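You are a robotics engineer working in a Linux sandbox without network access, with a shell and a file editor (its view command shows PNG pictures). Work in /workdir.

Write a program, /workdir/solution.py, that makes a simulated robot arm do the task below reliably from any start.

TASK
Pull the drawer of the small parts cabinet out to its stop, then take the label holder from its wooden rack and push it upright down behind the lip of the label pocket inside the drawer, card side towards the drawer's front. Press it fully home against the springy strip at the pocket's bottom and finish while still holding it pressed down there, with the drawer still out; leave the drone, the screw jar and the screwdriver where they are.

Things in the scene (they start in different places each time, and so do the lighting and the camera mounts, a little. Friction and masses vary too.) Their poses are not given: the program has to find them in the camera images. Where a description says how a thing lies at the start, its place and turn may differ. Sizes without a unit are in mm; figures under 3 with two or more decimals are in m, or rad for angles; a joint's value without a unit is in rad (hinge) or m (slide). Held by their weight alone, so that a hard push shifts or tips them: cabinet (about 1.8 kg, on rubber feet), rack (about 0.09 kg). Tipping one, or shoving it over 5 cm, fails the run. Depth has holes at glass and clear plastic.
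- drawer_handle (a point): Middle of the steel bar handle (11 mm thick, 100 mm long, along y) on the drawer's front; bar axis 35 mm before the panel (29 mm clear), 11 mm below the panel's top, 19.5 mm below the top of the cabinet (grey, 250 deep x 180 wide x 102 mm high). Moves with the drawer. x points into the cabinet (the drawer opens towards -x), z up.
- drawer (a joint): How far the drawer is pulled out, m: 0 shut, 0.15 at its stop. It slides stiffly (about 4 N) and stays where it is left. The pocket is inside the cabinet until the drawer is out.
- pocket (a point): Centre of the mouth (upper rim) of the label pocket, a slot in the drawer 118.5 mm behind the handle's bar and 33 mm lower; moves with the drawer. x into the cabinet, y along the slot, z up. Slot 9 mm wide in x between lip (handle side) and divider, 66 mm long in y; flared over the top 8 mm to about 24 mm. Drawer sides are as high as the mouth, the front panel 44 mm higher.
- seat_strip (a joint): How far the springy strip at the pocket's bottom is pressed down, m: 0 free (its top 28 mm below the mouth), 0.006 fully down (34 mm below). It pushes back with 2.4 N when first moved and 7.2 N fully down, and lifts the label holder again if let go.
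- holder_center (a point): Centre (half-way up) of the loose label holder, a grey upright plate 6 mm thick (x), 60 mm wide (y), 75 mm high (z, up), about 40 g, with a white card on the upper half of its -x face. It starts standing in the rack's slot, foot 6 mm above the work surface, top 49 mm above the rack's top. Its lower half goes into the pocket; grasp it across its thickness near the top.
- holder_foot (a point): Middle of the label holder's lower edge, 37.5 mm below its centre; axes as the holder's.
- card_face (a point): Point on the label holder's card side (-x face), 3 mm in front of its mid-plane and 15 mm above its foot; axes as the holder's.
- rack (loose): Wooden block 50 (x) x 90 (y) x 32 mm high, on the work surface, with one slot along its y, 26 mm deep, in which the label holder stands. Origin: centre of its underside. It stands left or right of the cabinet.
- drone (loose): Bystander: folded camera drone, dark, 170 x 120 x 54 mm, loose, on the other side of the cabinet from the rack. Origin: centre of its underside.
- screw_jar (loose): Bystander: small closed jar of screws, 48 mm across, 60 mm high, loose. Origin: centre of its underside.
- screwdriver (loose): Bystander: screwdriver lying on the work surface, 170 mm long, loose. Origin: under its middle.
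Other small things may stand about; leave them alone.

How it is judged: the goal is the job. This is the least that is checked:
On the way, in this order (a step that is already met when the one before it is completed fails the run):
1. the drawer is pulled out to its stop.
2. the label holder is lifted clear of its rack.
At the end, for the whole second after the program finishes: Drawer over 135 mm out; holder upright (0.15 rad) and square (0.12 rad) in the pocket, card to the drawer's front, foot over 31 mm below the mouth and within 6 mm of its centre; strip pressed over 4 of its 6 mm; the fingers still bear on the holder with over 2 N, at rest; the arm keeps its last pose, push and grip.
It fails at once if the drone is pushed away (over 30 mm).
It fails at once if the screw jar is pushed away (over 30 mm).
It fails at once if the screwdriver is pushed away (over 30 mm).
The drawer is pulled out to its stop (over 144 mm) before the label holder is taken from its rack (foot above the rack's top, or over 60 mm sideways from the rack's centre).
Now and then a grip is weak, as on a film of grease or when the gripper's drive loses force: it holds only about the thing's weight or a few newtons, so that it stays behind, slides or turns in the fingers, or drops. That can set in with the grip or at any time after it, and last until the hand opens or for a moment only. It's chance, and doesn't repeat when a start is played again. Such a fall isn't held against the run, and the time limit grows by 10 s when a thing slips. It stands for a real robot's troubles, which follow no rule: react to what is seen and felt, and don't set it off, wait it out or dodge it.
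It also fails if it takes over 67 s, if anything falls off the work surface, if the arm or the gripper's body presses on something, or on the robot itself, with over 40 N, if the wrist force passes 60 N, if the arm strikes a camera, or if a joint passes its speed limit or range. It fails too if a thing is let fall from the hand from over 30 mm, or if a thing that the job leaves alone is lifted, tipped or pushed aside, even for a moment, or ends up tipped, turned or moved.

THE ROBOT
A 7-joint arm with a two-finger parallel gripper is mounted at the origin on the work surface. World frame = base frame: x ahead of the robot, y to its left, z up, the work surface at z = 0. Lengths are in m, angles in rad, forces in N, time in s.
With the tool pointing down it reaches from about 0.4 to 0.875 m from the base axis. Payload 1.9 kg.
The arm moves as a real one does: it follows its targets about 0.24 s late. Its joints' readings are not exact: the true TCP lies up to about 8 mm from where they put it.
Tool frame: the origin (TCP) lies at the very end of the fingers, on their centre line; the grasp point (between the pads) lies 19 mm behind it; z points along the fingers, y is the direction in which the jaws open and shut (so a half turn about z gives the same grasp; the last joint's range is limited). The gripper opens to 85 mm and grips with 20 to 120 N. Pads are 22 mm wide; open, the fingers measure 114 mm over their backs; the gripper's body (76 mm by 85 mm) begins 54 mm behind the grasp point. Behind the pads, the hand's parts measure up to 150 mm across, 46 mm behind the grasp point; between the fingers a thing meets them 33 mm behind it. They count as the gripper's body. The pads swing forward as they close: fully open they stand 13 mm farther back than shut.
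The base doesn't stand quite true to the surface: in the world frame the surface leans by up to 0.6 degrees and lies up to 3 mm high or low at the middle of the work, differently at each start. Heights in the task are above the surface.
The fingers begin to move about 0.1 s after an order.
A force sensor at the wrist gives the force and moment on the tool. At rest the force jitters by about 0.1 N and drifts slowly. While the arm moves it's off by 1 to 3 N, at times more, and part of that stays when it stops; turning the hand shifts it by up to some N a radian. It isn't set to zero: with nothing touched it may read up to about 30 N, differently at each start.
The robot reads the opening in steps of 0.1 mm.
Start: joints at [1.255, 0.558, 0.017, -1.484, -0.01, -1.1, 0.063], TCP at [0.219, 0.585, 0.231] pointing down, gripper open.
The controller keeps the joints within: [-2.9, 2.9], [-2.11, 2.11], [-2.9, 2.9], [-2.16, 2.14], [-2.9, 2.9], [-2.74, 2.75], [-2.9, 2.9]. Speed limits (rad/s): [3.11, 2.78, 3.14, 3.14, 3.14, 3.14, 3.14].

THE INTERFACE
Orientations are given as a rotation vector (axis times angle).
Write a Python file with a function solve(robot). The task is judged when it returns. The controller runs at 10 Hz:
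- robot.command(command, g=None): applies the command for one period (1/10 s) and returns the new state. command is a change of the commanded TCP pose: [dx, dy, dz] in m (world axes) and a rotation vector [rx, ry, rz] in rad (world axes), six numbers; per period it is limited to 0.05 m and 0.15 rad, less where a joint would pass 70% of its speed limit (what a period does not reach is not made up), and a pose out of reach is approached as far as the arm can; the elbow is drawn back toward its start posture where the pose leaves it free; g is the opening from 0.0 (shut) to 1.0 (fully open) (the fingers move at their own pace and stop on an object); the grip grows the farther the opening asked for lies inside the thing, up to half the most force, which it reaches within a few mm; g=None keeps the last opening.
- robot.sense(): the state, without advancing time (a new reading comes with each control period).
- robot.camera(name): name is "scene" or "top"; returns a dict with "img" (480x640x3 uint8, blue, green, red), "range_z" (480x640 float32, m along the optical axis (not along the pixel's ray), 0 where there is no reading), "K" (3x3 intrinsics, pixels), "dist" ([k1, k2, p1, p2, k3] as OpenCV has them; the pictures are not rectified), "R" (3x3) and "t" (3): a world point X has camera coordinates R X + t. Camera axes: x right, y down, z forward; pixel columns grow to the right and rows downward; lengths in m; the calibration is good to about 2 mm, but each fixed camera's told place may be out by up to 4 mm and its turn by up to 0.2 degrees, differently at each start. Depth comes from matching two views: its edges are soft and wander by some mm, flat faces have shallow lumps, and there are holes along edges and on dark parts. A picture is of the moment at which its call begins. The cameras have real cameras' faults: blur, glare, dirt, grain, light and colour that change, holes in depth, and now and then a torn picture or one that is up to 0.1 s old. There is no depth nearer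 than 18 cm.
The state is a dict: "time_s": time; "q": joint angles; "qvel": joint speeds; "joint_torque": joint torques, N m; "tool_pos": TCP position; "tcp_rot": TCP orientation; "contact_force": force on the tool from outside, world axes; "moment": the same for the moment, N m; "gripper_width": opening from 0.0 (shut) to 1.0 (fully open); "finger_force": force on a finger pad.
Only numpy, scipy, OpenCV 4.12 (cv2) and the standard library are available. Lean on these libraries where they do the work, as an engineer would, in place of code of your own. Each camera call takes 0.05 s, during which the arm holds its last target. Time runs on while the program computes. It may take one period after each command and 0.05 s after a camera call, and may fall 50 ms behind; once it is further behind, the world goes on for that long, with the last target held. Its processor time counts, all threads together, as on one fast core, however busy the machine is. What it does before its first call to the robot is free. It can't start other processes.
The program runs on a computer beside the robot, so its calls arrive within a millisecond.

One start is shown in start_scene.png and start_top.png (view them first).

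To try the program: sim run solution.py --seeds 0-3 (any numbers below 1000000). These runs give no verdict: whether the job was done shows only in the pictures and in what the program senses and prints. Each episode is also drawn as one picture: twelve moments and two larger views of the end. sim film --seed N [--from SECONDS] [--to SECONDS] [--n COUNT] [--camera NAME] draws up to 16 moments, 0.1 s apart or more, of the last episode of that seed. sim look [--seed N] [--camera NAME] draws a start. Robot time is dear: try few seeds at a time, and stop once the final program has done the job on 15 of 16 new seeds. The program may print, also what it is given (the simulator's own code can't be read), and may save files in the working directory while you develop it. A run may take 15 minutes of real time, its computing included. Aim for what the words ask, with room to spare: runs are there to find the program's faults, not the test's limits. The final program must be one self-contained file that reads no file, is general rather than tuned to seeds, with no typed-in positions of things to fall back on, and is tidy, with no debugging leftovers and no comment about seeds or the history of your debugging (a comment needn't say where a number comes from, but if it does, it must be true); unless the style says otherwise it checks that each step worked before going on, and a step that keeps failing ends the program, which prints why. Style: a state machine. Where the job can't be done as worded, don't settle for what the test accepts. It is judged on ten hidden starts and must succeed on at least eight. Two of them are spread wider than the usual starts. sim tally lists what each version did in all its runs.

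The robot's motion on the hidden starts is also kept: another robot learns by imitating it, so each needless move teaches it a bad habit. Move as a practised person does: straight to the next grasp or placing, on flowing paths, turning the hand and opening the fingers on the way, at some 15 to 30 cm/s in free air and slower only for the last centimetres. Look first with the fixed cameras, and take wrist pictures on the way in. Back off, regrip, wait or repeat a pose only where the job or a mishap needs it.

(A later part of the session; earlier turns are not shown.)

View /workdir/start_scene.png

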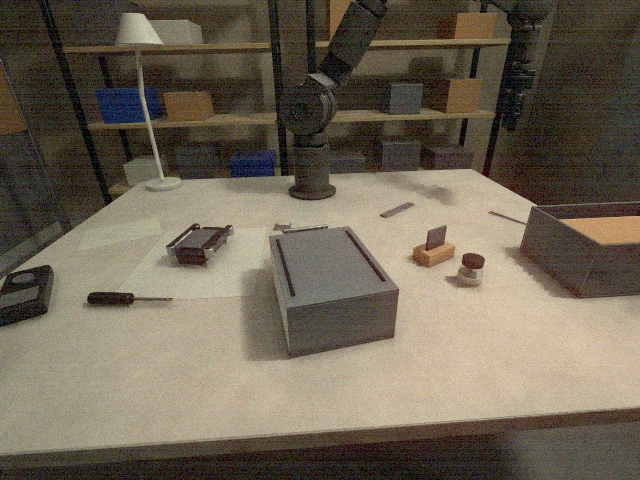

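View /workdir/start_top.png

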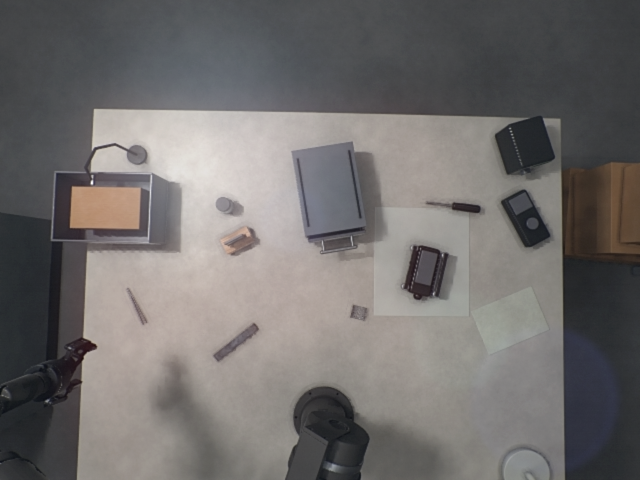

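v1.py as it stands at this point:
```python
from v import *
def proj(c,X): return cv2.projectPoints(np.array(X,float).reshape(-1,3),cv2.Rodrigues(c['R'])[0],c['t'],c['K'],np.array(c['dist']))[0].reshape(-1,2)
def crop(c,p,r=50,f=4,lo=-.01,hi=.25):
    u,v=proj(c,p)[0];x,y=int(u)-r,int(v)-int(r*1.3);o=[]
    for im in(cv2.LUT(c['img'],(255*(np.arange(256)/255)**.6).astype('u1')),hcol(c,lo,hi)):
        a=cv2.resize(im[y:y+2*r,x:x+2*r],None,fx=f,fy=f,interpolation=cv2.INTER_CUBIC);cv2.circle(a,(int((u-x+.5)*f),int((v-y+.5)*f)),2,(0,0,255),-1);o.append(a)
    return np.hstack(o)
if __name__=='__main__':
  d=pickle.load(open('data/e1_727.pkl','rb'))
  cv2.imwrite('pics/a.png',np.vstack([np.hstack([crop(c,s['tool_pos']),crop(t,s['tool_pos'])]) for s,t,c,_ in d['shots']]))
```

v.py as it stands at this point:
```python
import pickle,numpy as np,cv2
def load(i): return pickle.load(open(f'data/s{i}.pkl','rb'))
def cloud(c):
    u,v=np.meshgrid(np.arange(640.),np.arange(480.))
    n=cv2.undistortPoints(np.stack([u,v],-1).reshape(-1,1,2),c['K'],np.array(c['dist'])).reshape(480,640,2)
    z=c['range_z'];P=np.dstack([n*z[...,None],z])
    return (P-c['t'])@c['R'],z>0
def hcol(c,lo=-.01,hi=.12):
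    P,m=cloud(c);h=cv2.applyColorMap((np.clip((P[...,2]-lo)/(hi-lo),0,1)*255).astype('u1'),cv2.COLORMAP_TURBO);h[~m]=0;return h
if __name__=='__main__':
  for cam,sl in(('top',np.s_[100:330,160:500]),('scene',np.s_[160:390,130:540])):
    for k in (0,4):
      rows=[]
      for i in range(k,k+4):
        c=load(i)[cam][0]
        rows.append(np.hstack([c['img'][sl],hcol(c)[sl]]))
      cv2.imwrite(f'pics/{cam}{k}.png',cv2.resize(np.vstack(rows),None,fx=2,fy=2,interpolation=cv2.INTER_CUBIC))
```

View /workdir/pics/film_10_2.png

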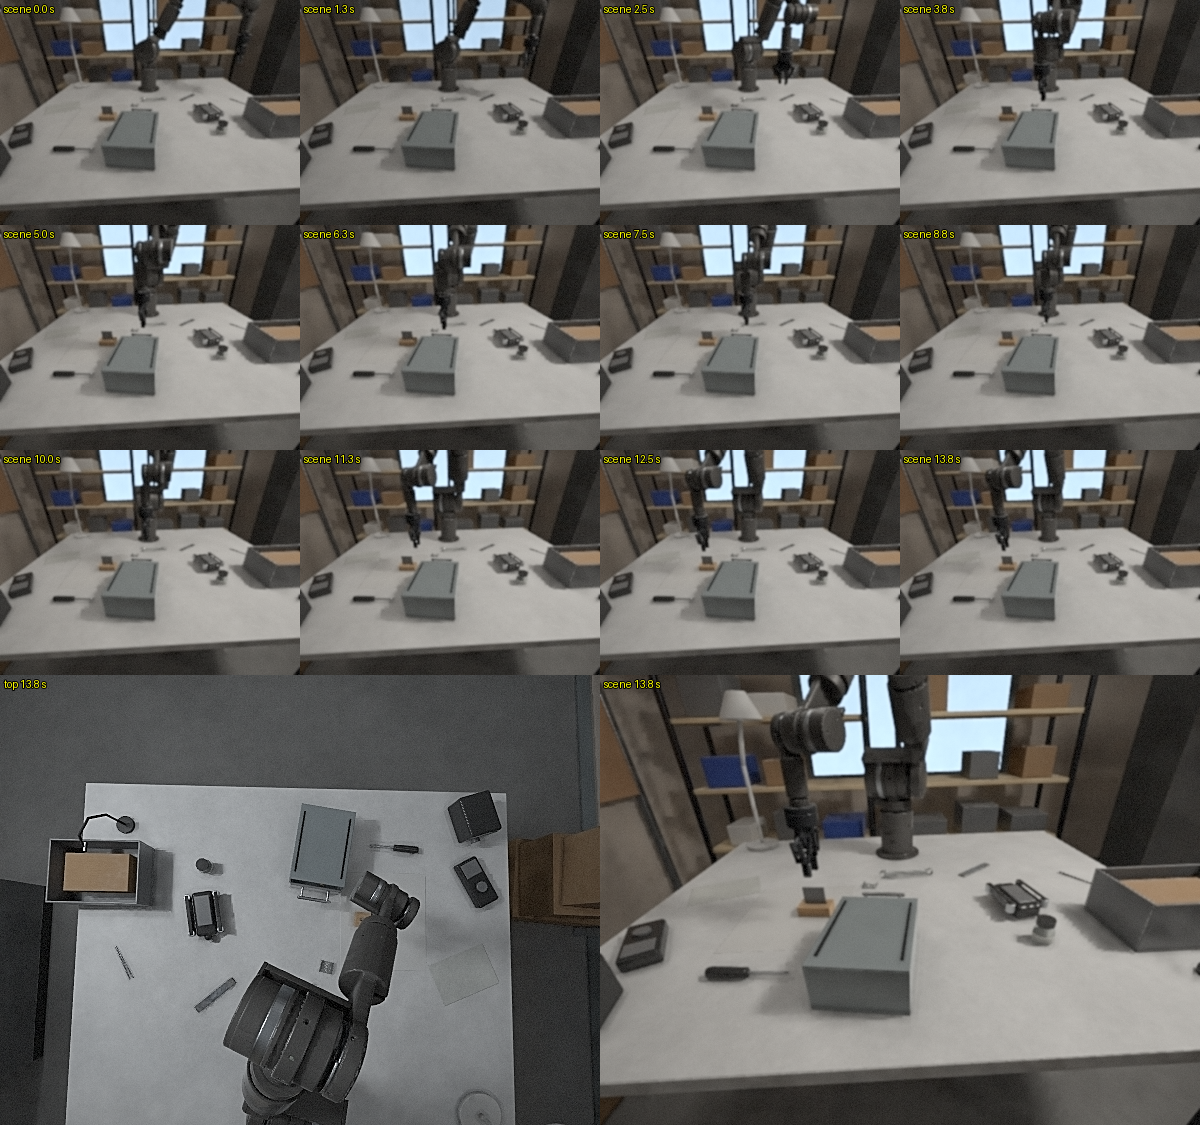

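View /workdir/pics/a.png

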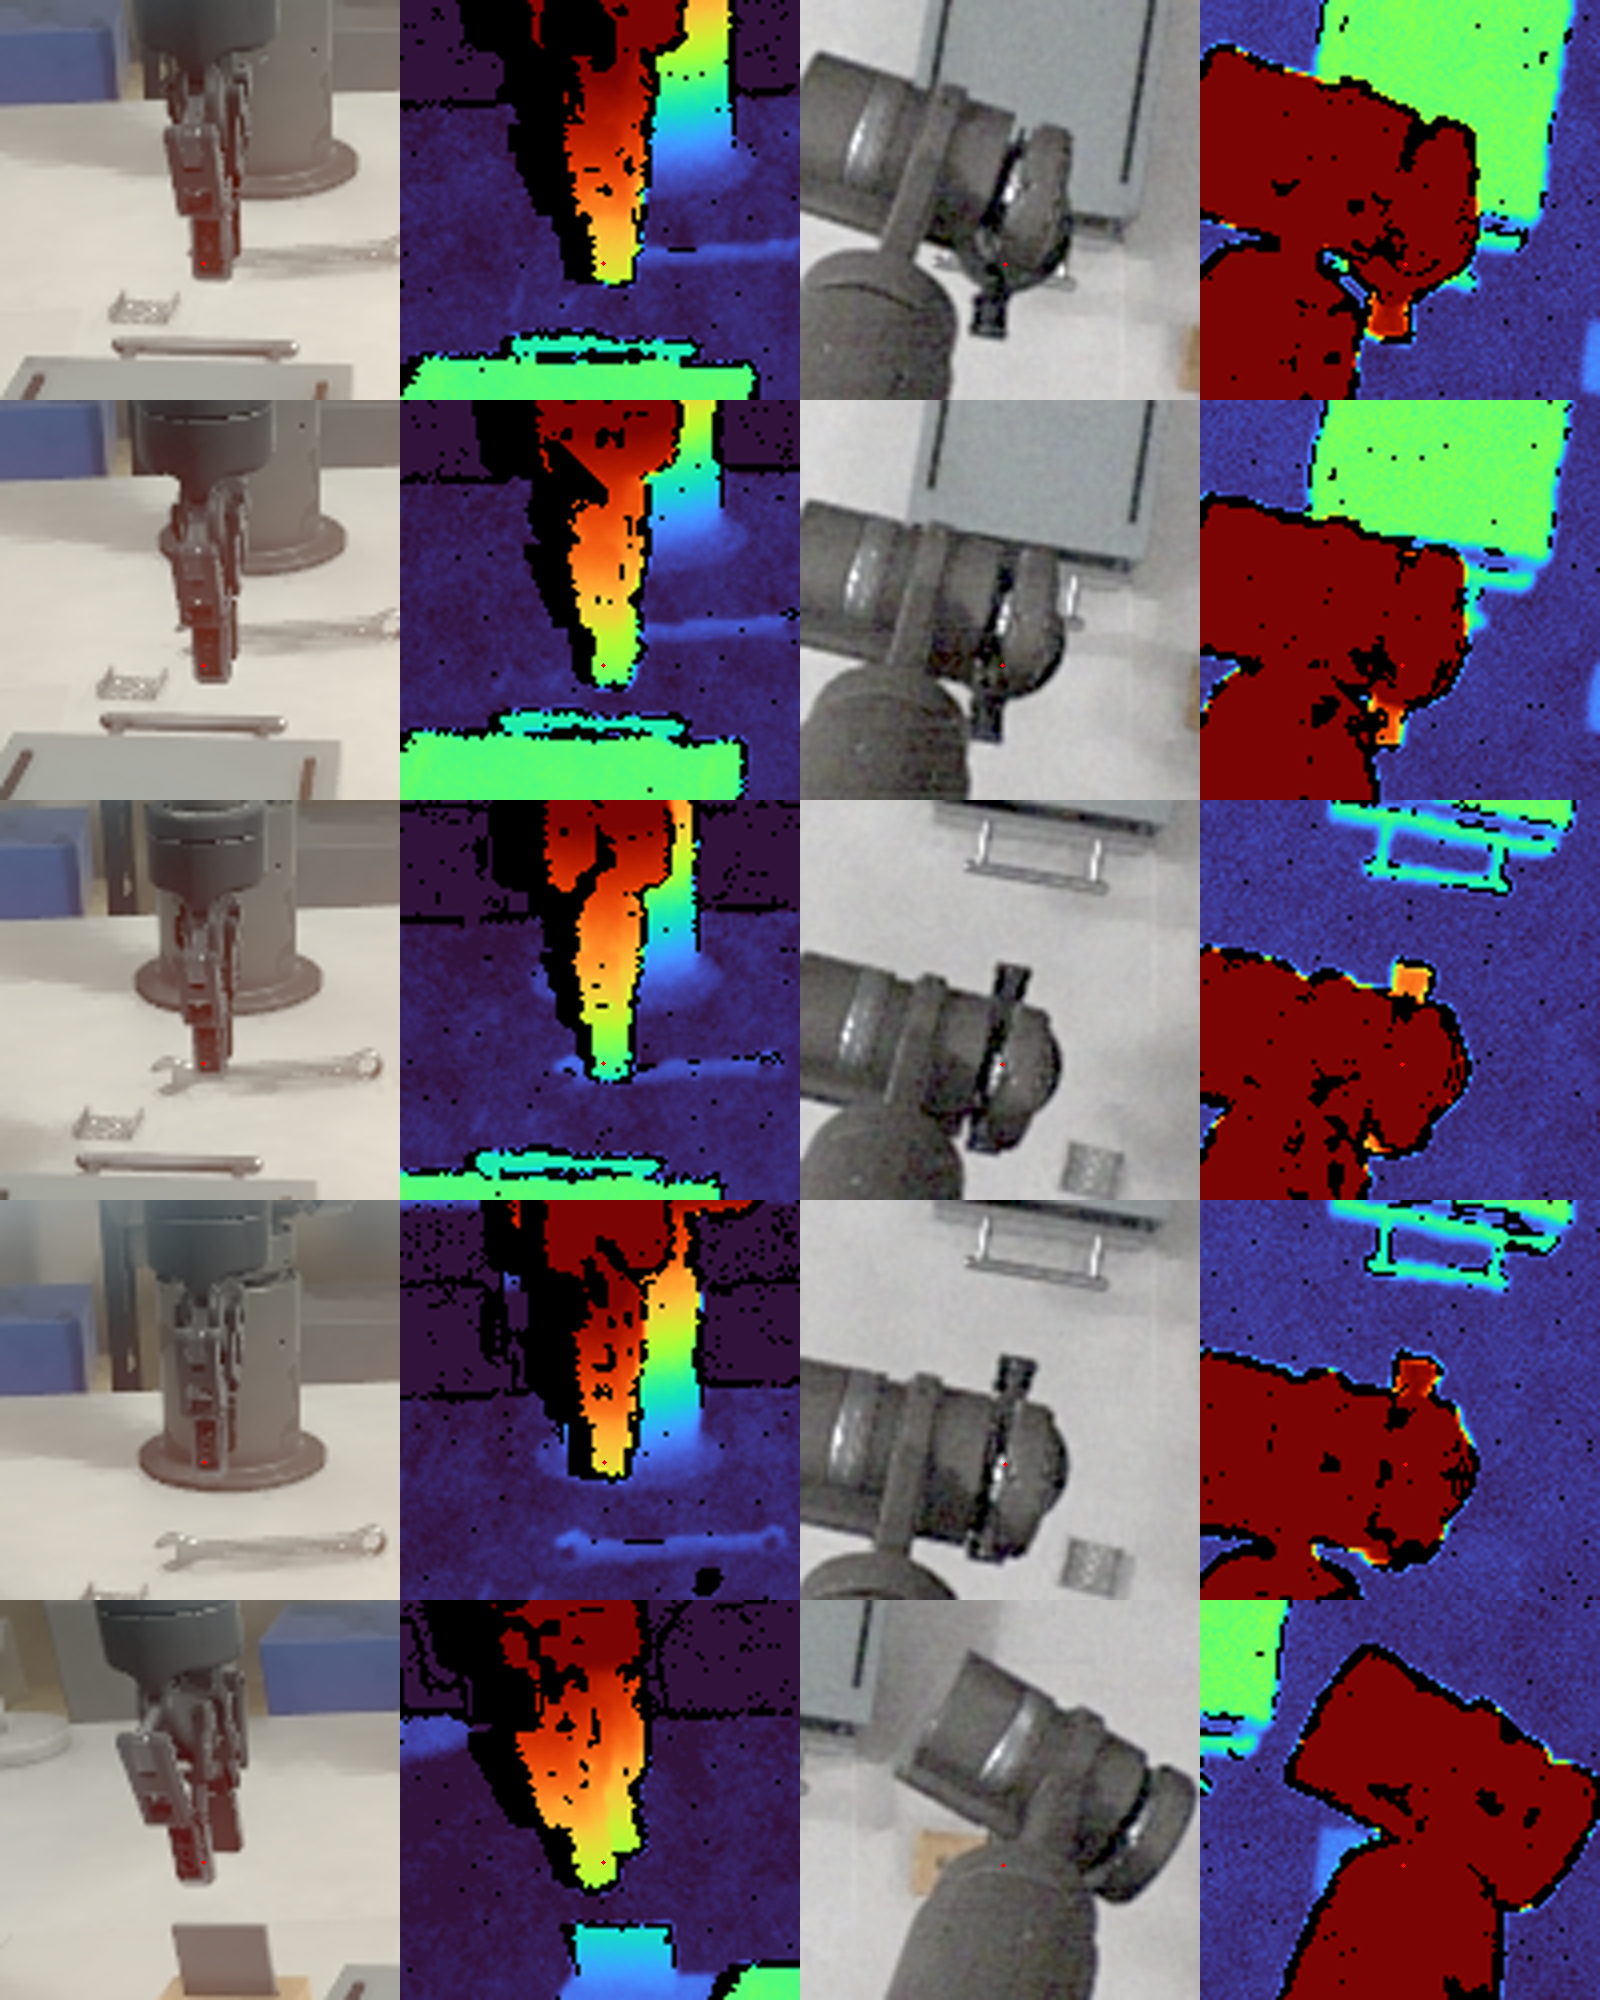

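```bash
cd /workdir; cat > v2.py <<'E'
from v1 import *
from scipy.spatial.transform import Rotation as Ro
def scat(A,B,ra,rb,f=4000):
    im=np.full((int((rb[1]-rb[0])*f),int((ra[1]-ra[0])*f),3),255,'u1')
    for g in np.arange(-.4,.4,.01):
        x=int((g-ra[0])*f);y=int((rb[1]-g)*f);col=(0,0,255) if abs(g)<1e-6 else (220,220,220)
        cv2.line(im,(x,0),(x,2000),col);cv2.line(im,(0,y),(2000,y),col)
    for a,b in zip(A,B): cv2.circle(im,(int((a-ra[0])*f),int((rb[1]-b)*f)),1,(0,0,0),-1)
    return im
if __name__=='__main__':
  rows=[]
  for n in(727,672):
    d=pickle.load(open(f'data/e1_{n}.pkl','rb'));r1=[];r2=[]
    for s,t,c,c2 in d['shots']:
        P,m=cloud(c);R=Ro.from_rotvec(s['tcp_rot']).as_matrix();L=(P[m]-s['tool_pos'])@R
        L[:,2]*=-1
        if R[0,1]<0:L[:,:2]*=-1
        L=L[(abs(L[:,0])<.04)&(abs(L[:,1])<.08)&(L[:,2]>-.02)&(L[:,2]<.09)]
        r1.append(scat(L[:,0],L[:,2],(-.045,.045),(-.02,.09)));r2.append(scat(L[:,1],L[:,2],(-.025,.065),(-.02,.09)))
    rows+=[np.hstack(r1),np.hstack(r2)]
  cv2.imwrite('pics/a.png',np.vstack(rows))
E
python3 v2.py
```

View /workdir/pics/a.png

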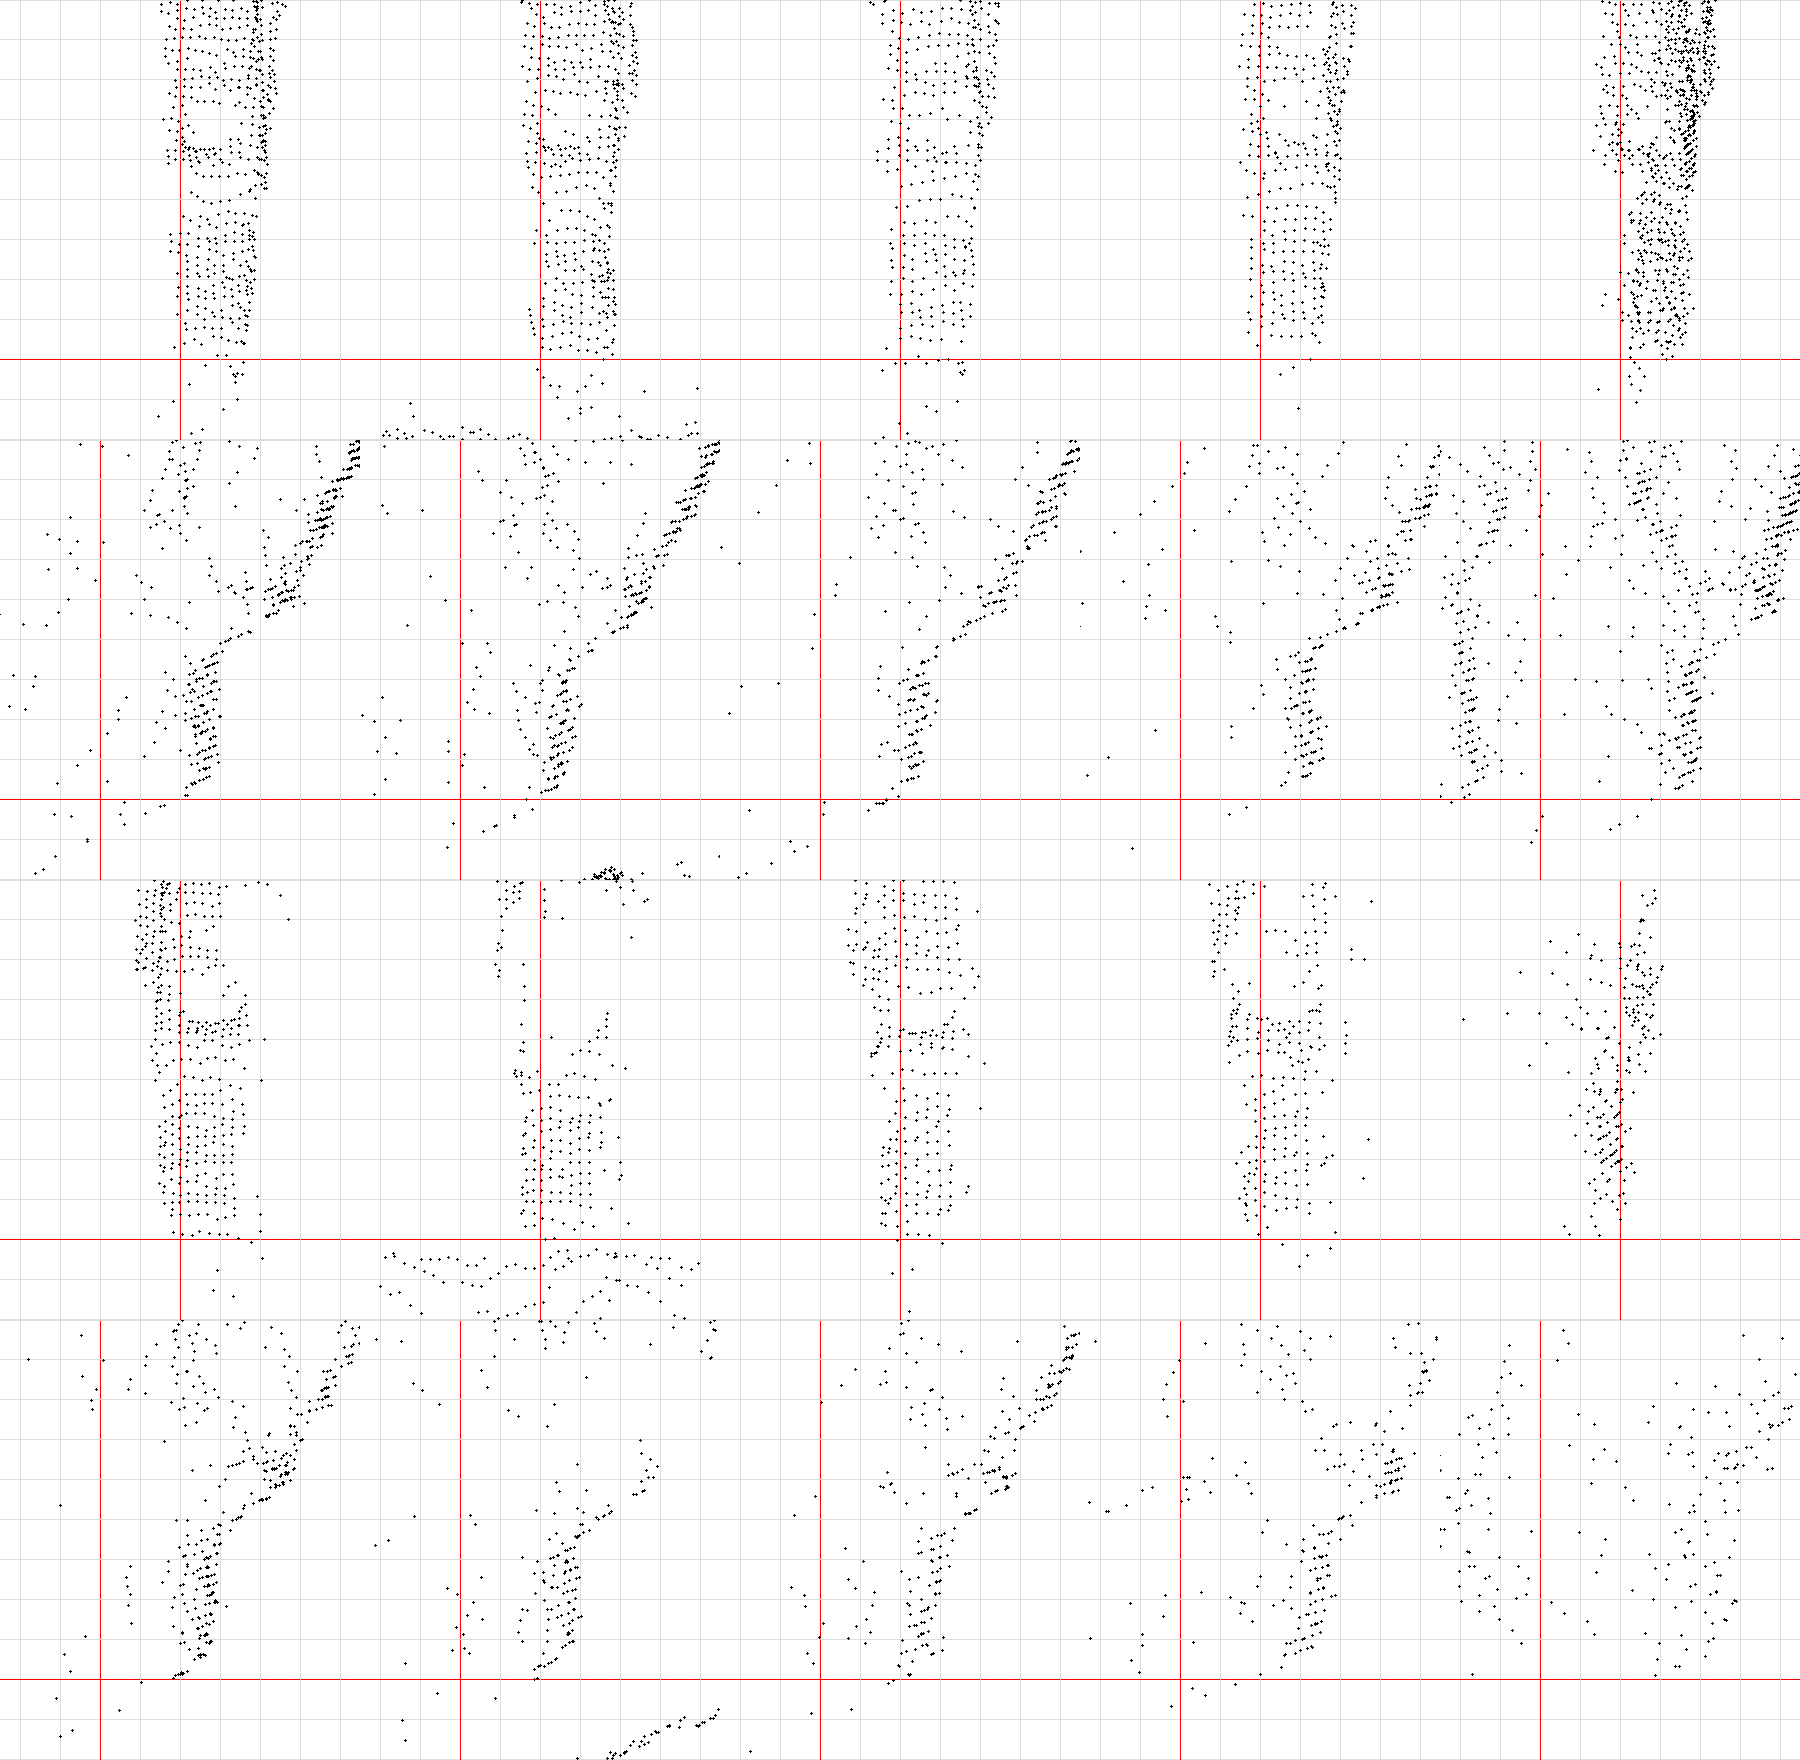

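```bash
cd /workdir; cat > per.py <<'E'
import cv2
import numpy as np
from scipy.optimize import least_squares
from scipy.spatial.transform import Rotation

MM = 1e-3
EX, EY, EZ = np.eye(3)

CABINET = np.array([250, 180, 102]) * MM
RACK = np.array([50, 90, 32]) * MM
HOLDER = np.array([6, 60, 75]) * MM


class Pose:
    """A rigid frame in the world."""

    def __init__(self, R, p):
        self.R, self.p = np.array(R, float), np.array(p, float)

    def __call__(self, local):
        return np.asarray(local) @ self.R.T + self.p

    def local(self, world):
        return (np.asarray(world) - self.p) @ self.R

    def __matmul__(self, other):
        return Pose(self.R @ other.R, self(other.p))

    def inv(self):
        return Pose(self.R.T, -self.p @ self.R)

    def shifted(self, local):
        return Pose(self.R, self(local))

    @property
    def yaw(self):
        return np.arctan2(self.R[1, 0], self.R[0, 0])


def turn(rotvec):
    return Rotation.from_rotvec(rotvec).as_matrix()


def half_turn_wrap(angle):
    return (angle + np.pi / 2) % np.pi - np.pi / 2


class Camera:
    """A fixed camera; look() merges a few frames into a picture and a point cloud."""

    def __init__(self, robot, name):
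        self.robot, self.name, self.rays = robot, name, None

    def look(self, frames=1):
        shots = [self.robot.camera(self.name) for _ in range(frames)]
        if self.rays is None:
            shot = shots[0]
            self.K, self.dist = np.array(shot["K"], float), np.array(shot["dist"], float)
            self.frame = Pose(shot["R"], shot["t"]).inv()
            rows, cols = shot["range_z"].shape
            pixels = np.stack(np.meshgrid(np.arange(cols), np.arange(rows)), -1)
            self.rays = self.unproject(pixels).astype(np.float32)
        self.image = np.mean([s["img"] for s in shots], 0, dtype=np.float32)
        depths = np.array([s["range_z"] for s in shots])
        count = (depths > 0).sum(0)
        depth = depths.sum(0) / np.maximum(count, 1)
        spread = np.where(depths > 0, abs(depths - depth), 0).max(0)
        self.valid = (count > 0) & (spread < 12 * MM)
        self.cloud = self.rays * depth[..., None].astype(np.float32) + self.frame.p.astype(np.float32)
        return self

    def unproject(self, pixels):
        flat = cv2.undistortPoints(np.reshape(pixels, (-1, 1, 2)).astype(float), self.K, self.dist)
        rays = np.c_[flat[:, 0], np.ones(len(flat))] @ self.frame.R.T
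        return rays.reshape(*np.shape(pixels)[:-1], 3)

    def project(self, points):
        local = self.frame.local(np.reshape(points, (-1, 3)))
        return cv2.projectPoints(local, np.zeros(3), np.zeros(3), self.K, self.dist)[0][:, 0]

    def window(self, pose, low, high):
        """The image region that a box in the frame `pose` covers."""
        corners = np.stack(np.meshgrid(*zip(low, high)), -1)
        pixels = self.project(pose(corners))
        u0, v0 = np.maximum(pixels.min(0), 0).astype(int)
        u1, v1 = np.maximum(pixels.max(0) + 2, 0).astype(int)
        return np.s_[v0:v1, u0:u1]

    def points_in(self, pose, low, high):
        """The depth points inside a box, in the box's frame."""
        window = self.window(pose, low, high)
        points = pose.local(self.cloud[window][self.valid[window]])
        return points[np.all((points > low) & (points < high), 1)]

    def surface(self):
        """The work surface as this camera sees it: a frame with z along its normal."""
        points = self.cloud[::3, ::3][self.valid[::3, ::3]]
        reach = np.hypot(points[:, 0], points[:, 1])
        points = points[(reach > 0.25) & (reach < 0.9) & (points[:, 0] > 0.2) & (abs(points[:, 2]) < 0.03)]
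        design = np.c_[points[:, :2], np.ones(len(points))]
        keep = slice(None)
        for band in (8 * MM, 4 * MM, 3 * MM, 3 * MM):
            plane = np.linalg.lstsq(design[keep], points[keep, 2], rcond=None)[0]
            keep = abs(design @ plane - points[:, 2]) < band
        return Pose(turn([plane[1], -plane[0], 0]), [0, 0, plane[2]])

    def trace(self, start, end, search, stripe=False):
        """Find a modelled line in the picture, piece by piece, within `search` pixels.

        Returns the pieces' places along the line (0..1) and the rays on which they were seen."""
        ends = self.project([start, end])
        length = np.linalg.norm(ends[1] - ends[0])
        pieces, per_piece = int(np.clip(length / 6, 1, 10)), 7
        along = np.linspace(0, 1, pieces * per_piece)
        pixels = self.project(start + along[:, None] * (end - start))
        across = (ends[1] - ends[0])[::-1] * [1, -1] / max(length, 1e-6)
        offsets = np.arange(-search - 2, search + 2.01, 0.25)
        grid = (pixels[:, None] + offsets[:, None] * across).astype(np.float32)
        profile = cv2.remap(self.image, grid, None, cv2.INTER_CUBIC, borderMode=cv2.BORDER_REPLICATE)
        profile = profile.reshape(pieces, per_piece, -1, 3).mean(1)
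        if stripe:
            score = -gaussian_filter1d(profile.mean(2), 4, axis=1, order=2) * -16
        else:
            score = np.linalg.norm(gaussian_filter1d(profile, 2.5, axis=1, order=1), axis=2) * 4
        inside = abs(offsets) <= search
        best = np.argmax(score * inside * np.exp(-0.5 * (offsets / search) ** 2), 1)
        rows = np.arange(pieces)
        for _ in range(2):
            best = np.clip(best + np.sign(score[rows, best + 1] - score[rows, best - 1]).astype(int)
                           * (np.maximum(score[rows, best + 1], score[rows, best - 1]) > score[rows, best]), 1, len(offsets) - 2)
        found = (score[rows, best] > 3) & (abs(offsets[best]) < search)
        middle = slice(per_piece // 2, None, per_piece)
        seen = pixels[middle] + offsets[best, None] * across
        return along[middle][found], self.unproject(seen)[found]
from scipy.ndimage import gaussian_filter1d


def fit(camera, guess, slack, edges=(), stripes=(), faces=(), searches=(5, 3, 2)):
    """Refine a pose against lines in the picture and flat faces in the depth.

    slack: how far the guess may be out (x, y, z, and turns about them, in its own frame).
    edges, stripes: pairs of end points; faces: (low, high) corners of flat patches.
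    Returns the pose and the share of the lines that were found where it puts them."""
    slack, x = np.array(slack, float), np.zeros(6)

    def moved(x):
        return guess @ Pose(turn(x[3:] * slack[3:]), x[:3] * slack[:3])

    for search in searches:
        pose, anchors, normals, targets, sigmas = moved(x), [], [], [], []
        for lines, stripe in ((edges, False), (stripes, True)):
            for a, b in np.array(lines):
                along, rays = camera.trace(pose(a), pose(b), search, stripe)
                normal = np.cross(rays, pose.R @ (b - a))
                anchors += list(a + along[:, None] * (b - a))
                normals += list(normal / np.linalg.norm(normal, axis=1, keepdims=True))
                targets += [camera.frame.p] * len(rays)
                sigmas += [0.7 * MM] * len(rays)
        traced = len(anchors)
        for low, high in np.array(faces):
            flat = low == high
            points = camera.points_in(pose, low - flat * search * 2.5 * MM, high + flat * search * 2.5 * MM)
            points = points[::len(points) // 60 + 1]
            anchors += list(np.where(flat, low, points))
            normals += [pose.R @ flat] * len(points)
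            targets += list(pose(points))
            sigmas += [2 * MM] * len(points)
        if not anchors:
            return guess, 0
        anchors, normals, targets, sigmas = map(np.array, (anchors, normals, targets, sigmas))

        def misfit(x):
            return np.r_[np.sum((moved(x)(anchors) - targets) * normals, 1) / sigmas, x]

        x = least_squares(misfit, x, loss="cauchy", f_scale=1.5, xtol=1e-3, ftol=1e-3).x
    fit.dbg=(anchors[:traced],misfit(x)[:traced]*.7,misfit(x)[traced:-6]*2)
    return moved(x), int(np.sum(abs(misfit(x)[:traced]) < 2))


def blobs(points, mask):
    """The connected regions of a mask: (points, centre, long side, short side, long side's angle)."""
    count, labels, stats, _ = cv2.connectedComponentsWithStats(mask.astype(np.uint8))
    for i in range(1, count):
        u, v, width, height, area = stats[i]
        if area >= 40:
            window = np.s_[v:v + height, u:u + width]
            part = points[window][labels[window] == i]
            centre, (a, b), angle = cv2.minAreaRect(part[:, :2].astype(np.float32))
            yield part, np.array(centre), max(a, b), min(a, b), np.radians(angle + 90 * (a < b))


def outline(half_x, half_y, z, inset=0.9):
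    return [[(x, -half_y * inset, z), (x, half_y * inset, z)] for x in (-half_x, half_x)] + \
           [[(-half_x * inset, y, z), (half_x * inset, y, z)] for y in (-half_y, half_y)]
E
cat > t1.py <<'E'
from per import *
from v import load
class Fake:
    def __init__(s,d): s.d=d;s.i=0
    def camera(s,n): s.i+=1;return s.d[n][s.i%len(s.d[n])]
def ortho(cam,pose,xr,yr,z,f=2000):
    X,Y=np.meshgrid(np.arange(xr[1],xr[0],-1/f),np.arange(yr[1],yr[0],-1/f),indexing='ij')
    px=cam.project(pose(np.dstack([X,Y,X*0+z]))).reshape(*X.shape,2).astype('f4')
    return cv2.remap(cam.image,px,None,cv2.INTER_CUBIC)
if __name__=='__main__':
 np.set_printoptions(precision=1,suppress=True)
 acc=[[],[]]
 for i in range(8):
    r=Fake(load(i));top=Camera(r,'top').look(3);sc=Camera(r,'scene').look(3)
    S=top.surface();P=S.local(top.cloud);h=P[...,2]
    m=cv2.morphologyEx((top.valid&(abs(h-.102)<.006)).astype('u1'),cv2.MORPH_OPEN,np.ones((3,3)))
    b=min(blobs(P,m),key=lambda b:abs(b[2]-.25)+abs(b[3]-.18))
    g=Pose(turn(EZ*half_turn_wrap(b[4])),[*b[1],0])
    ct,n=fit(top,S@g,[.005,.005,1e-6,1e-6,1e-6,.03],outline(.125,.09,.102),searches=(3,2))
    print(i,n,np.std(fit.dbg[1]),(S@g).local(ct.p)*1e3,ct.yaw,fit.dbg[1].reshape(-1)[::3])
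    S2=sc.surface()
    cs,n=fit(sc,S2@S.inv()@ct,[.008,.008,.002,.002,.002,.01],outline(.125,.09,.102),faces=[[(.125,-.07,.02),(.125,.07,.085)],[(-.1,-.06,.102),(.1,.06,.102)]])
    print('  ',n,np.std(fit.dbg[1]),ct.local(cs.p)*1e3,cs.yaw,fit.dbg[1].reshape(-1)[::2],fit.dbg[2][:50].mean(),fit.dbg[2][-50:].mean())
    acc[0].append(ortho(top,ct,(-.21,.14),(-.1,.1),.102));acc[1].append(ortho(sc,cs,(-.21,.14),(-.1,.1),.102))
 cv2.imwrite('pics/a.png',np.vstack([np.hstack(a[:4]+[np.mean(a,0)]) for a in acc]))
 for a in acc:
    m=np.mean(a,0).mean(2);pr=m[150:400].mean(0);y=100-np.arange(len(pr))/2
    for sl in(np.s_[35:90],np.s_[310:365]):
        w=np.clip(np.median(pr[sl])-pr[sl],0,None)**2;print((w@y[sl])/w.sum())
    c=m[:,55:68].min(1);print(np.c_[140-np.arange(len(c))/2,c][40:560:8].T)
E
python3 t1.py
```

View /workdir/pics/a.png

```text
0 31 1.0645129505015705 [-1.6  0.2 -0. ] -0.1804093166069605 [-0.8 -0.1 -0.8  0.6  0.6  1.3  0.   0.8  1.5  2.3 -0.7 -0.7 -0.6]
   39 0.5407444743199858 [-4.6 -3.4  7.9] -0.17804270841583542 [ 0.9  0.9  0.9  0.9  0.9  0.   0.1  0.1  0.1  0.2  0.3  0.7  0.1  0.1
 -0.8 -0.8 -0.3  0.2 -0.5  0.3] -0.4608248980248154 0.6670643351494391
1 37 0.7206271624985638 [-0.2  0.2  0. ] 0.16199254438689487 [ 0.5  0.7  0.1 -1.  -0.8 -0.6 -0.2 -0.  -1.3 -0.3  0.6  0.8  0.3]
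   27 0.9573445529476808 [ 0.8  5.4 -1.8] 0.16049933547139408 [ 0.3 -0.2 -0.8  0.   0.   0.  -0.  -0.  -0.1 -0.1 -0.1 -0.1  0.2  2.5
  1.8 -3. ] 0.06097179808469955 -0.07559617914572954
2 29 1.440915564932219 [-1.1 -0.3 -0. ] -0.14715363780306584 [-0.1 -0.1  0.  -0.1 -0.1  0.   2.5  3.3  3.5 -0.1 -0.4 -0.3 -0.2]
   30 1.1369830616030967 [-6.2  0.5 -5.9] -0.14871732290120113 [-0.1  3.2  2.1  2.6 -1.1 -0.1 -0.  -0.   0.   0.   0.1 -0.4 -0.3 -1.1
  1.5  0.1  0.6 -0.3 -0.2 -0.1] -0.09047476127653635 0.0801096820370784
3 38 0.5098746793274213 [ 2.9  1.  -0. ] 0.025898288910476176 [-0.6 -0.5  0.3  0.1  0.2  0.3  0.3  0.4  0.6 -0.8 -0.3 -0.2 -0.1]
   34 0.8219401162456708 [-2.4  2.3  0.8] 0.03456135358119698 [-0.3  4.2  0.2  0.   0.  -0.  -0.4 -0.  -0.1 -0.6  1.4  0.8  0.4  0.
  0.  -0.  -0.5 -0.5] 0.011048978920830349 -0.10903215807996243
4 34 0.6571714376389443 [-1.6  0.3 -0. ] -0.157908190420819 [-0.3 -0.1  0.1  1.9 -0.   0.2  0.3  0.5  0.7 -1.3 -0.3 -0.1]
   32 1.292573971266872 [2.4 3.4 5. ] -0.14617635419774105 [ 0.1  3.5  3.5  3.5 -0.4  0.3  0.3  0.   0.   0.  -0.6  1.7  1.2  1.1
  0.6 -0.  -0.5 -0.4 -0.4 -0.7] -0.24970720661798912 0.05819831497885283
5 29 1.7514380259900513 [ 2.2 -2.1  0. ] -0.08048650148904572 [ 3.2  3.9 -0.6  0.3 -1.2  0.2  2.8 -0.9 -0.3 -1.1  0.5  0.5  0.4]
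   34 0.15893032646652913 [-0.3 -0.2  2.2] -0.07585256456399625 [ 0.1  0.1 -0.  -0.   0.   0.   0.  -0.  -0.  -0.  -0.  -0.4  0.   0.
  0.   0.   0.4] 0.007050624204803822 0.03747648774419493
6 30 1.2951517280412879 [-1.3 -0.2  0. ] -0.04216258741907308 [ 1.   0.9  0.9 -2.6 -2.7 -2.7 -0.6  0.1 -0.  -0.1  0.1  0.8 -0.1]
   40 0.32952329756241294 [1.9 2.1 1.7] -0.043295077020239756 [ 0.5 -0.1 -0.  -0.   0.5 -0.  -0.   0.   0.   0.  -0.5 -0.4 -0.4 -0.4
 -0.4  0.5  0.5  0.4  0.4  0.4] -0.07517246709055878 0.4068511060202426
7 37 0.48189611337871735 [ 0.8  0.4 -0. ] -0.09987104810274967 [-0.1 -0.   0.  -0.1 -0.   0.   0.4  0.5  0.5 -0.1 -0.3 -0.2 -0.1]
   39 0.669679280028177 [0.5 1.8 4. ] -0.10062647465788627 [-0.5  3.8  0.  -0.5  0.  -0.4  0.  -0.  -0.  -0.4  0.6  0.5  0.  -0.
 -0.  -0.5 -0.5 -0.  -0.  -0.1] 0.12669493864244336 -0.25548117583214586
75.27881813536938
-75.1102862214497
[[ 120.   116.   112.   108.   104.   100.    96.    92.    88.    84.
    80.    76.    72.    68.    64.    60.    56.    52.    48.    44.
    40.    36.    32.    28.    24.    20.    16.    12.     8.     4.
     0.    -4.    -8.   -12.   -16.   -20.   -24.   -28.   -32.   -36.
   -40.   -44.   -48.   -52.   -56.   -60.   -64.   -68.   -72.   -76.
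   -80.   -84.   -88.   -92.   -96.  -100.  -104.  -108.  -112.  -116.
  -120.  -124.  -128.  -132.  -136. ]
 [ 114.   116.   115.6  115.8  111.8   83.9   66.9   68.6   67.9   67.1
    68.2   67.4   66.    65.    66.    66.5   68.9   64.9   63.7   65.3
    66.9   65.8   63.2   61.6   64.7   64.3   63.6   61.5   65.2   66.4
    65.    63.6   63.5   65.2   65.2   61.3   60.5   64.5   63.4   64.6
    63.1   64.4   66.3   66.1   62.2   62.7   64.1   63.5   62.7   63.1
    64.5   65.8   65.2   66.3   65.9   91.9  113.5  115.8  116.5  116.6
   119.7  108.    55.8   67.    84.6]]
74.99316410016574
-75.49543462891565
[[ 120.   116.   112.   108.   104.   100.    96.    92.    88.    84.
    80.    76.    72.    68.    64.    60.    56.    52.    48.    44.
    40.    36.    32.    28.    24.    20.    16.    12.     8.     4.
     0.    -4.    -8.   -12.   -16.   -20.   -24.   -28.   -32.   -36.
   -40.   -44.   -48.   -52.   -56.   -60.   -64.   -68.   -72.   -76.
   -80.   -84.   -88.   -92.   -96.  -100.  -104.  -108.  -112.  -116.
  -120.  -124.  -128.  -132.  -136. ]
 [ 133.4  133.7  132.1  132.4  123.1   97.5   72.6   76.6   78.1   76.
    76.2   72.    79.3   78.1   76.1   76.7   75.5   79.3   76.3   79.7
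    74.    74.7   78.    76.9   78.1   75.9   76.2   81.2   79.    81.1
    80.7   82.    82.4   77.8   81.3   83.9   81.7   80.    83.8   84.
    83.2   83.8   80.8   81.4   85.7   80.7   82.7   83.6   83.4   84.
    88.5   90.1   89.7   87.1   91.6  100.4  129.6  136.1  138.2  138.8
   135.1  150.8  166.   182.   188.1]]
[ WARN:0@2.782] global loadsave.cpp:1063 imwrite_ Unsupported depth image for selected encoder is fallbacked to CV_8U.
```

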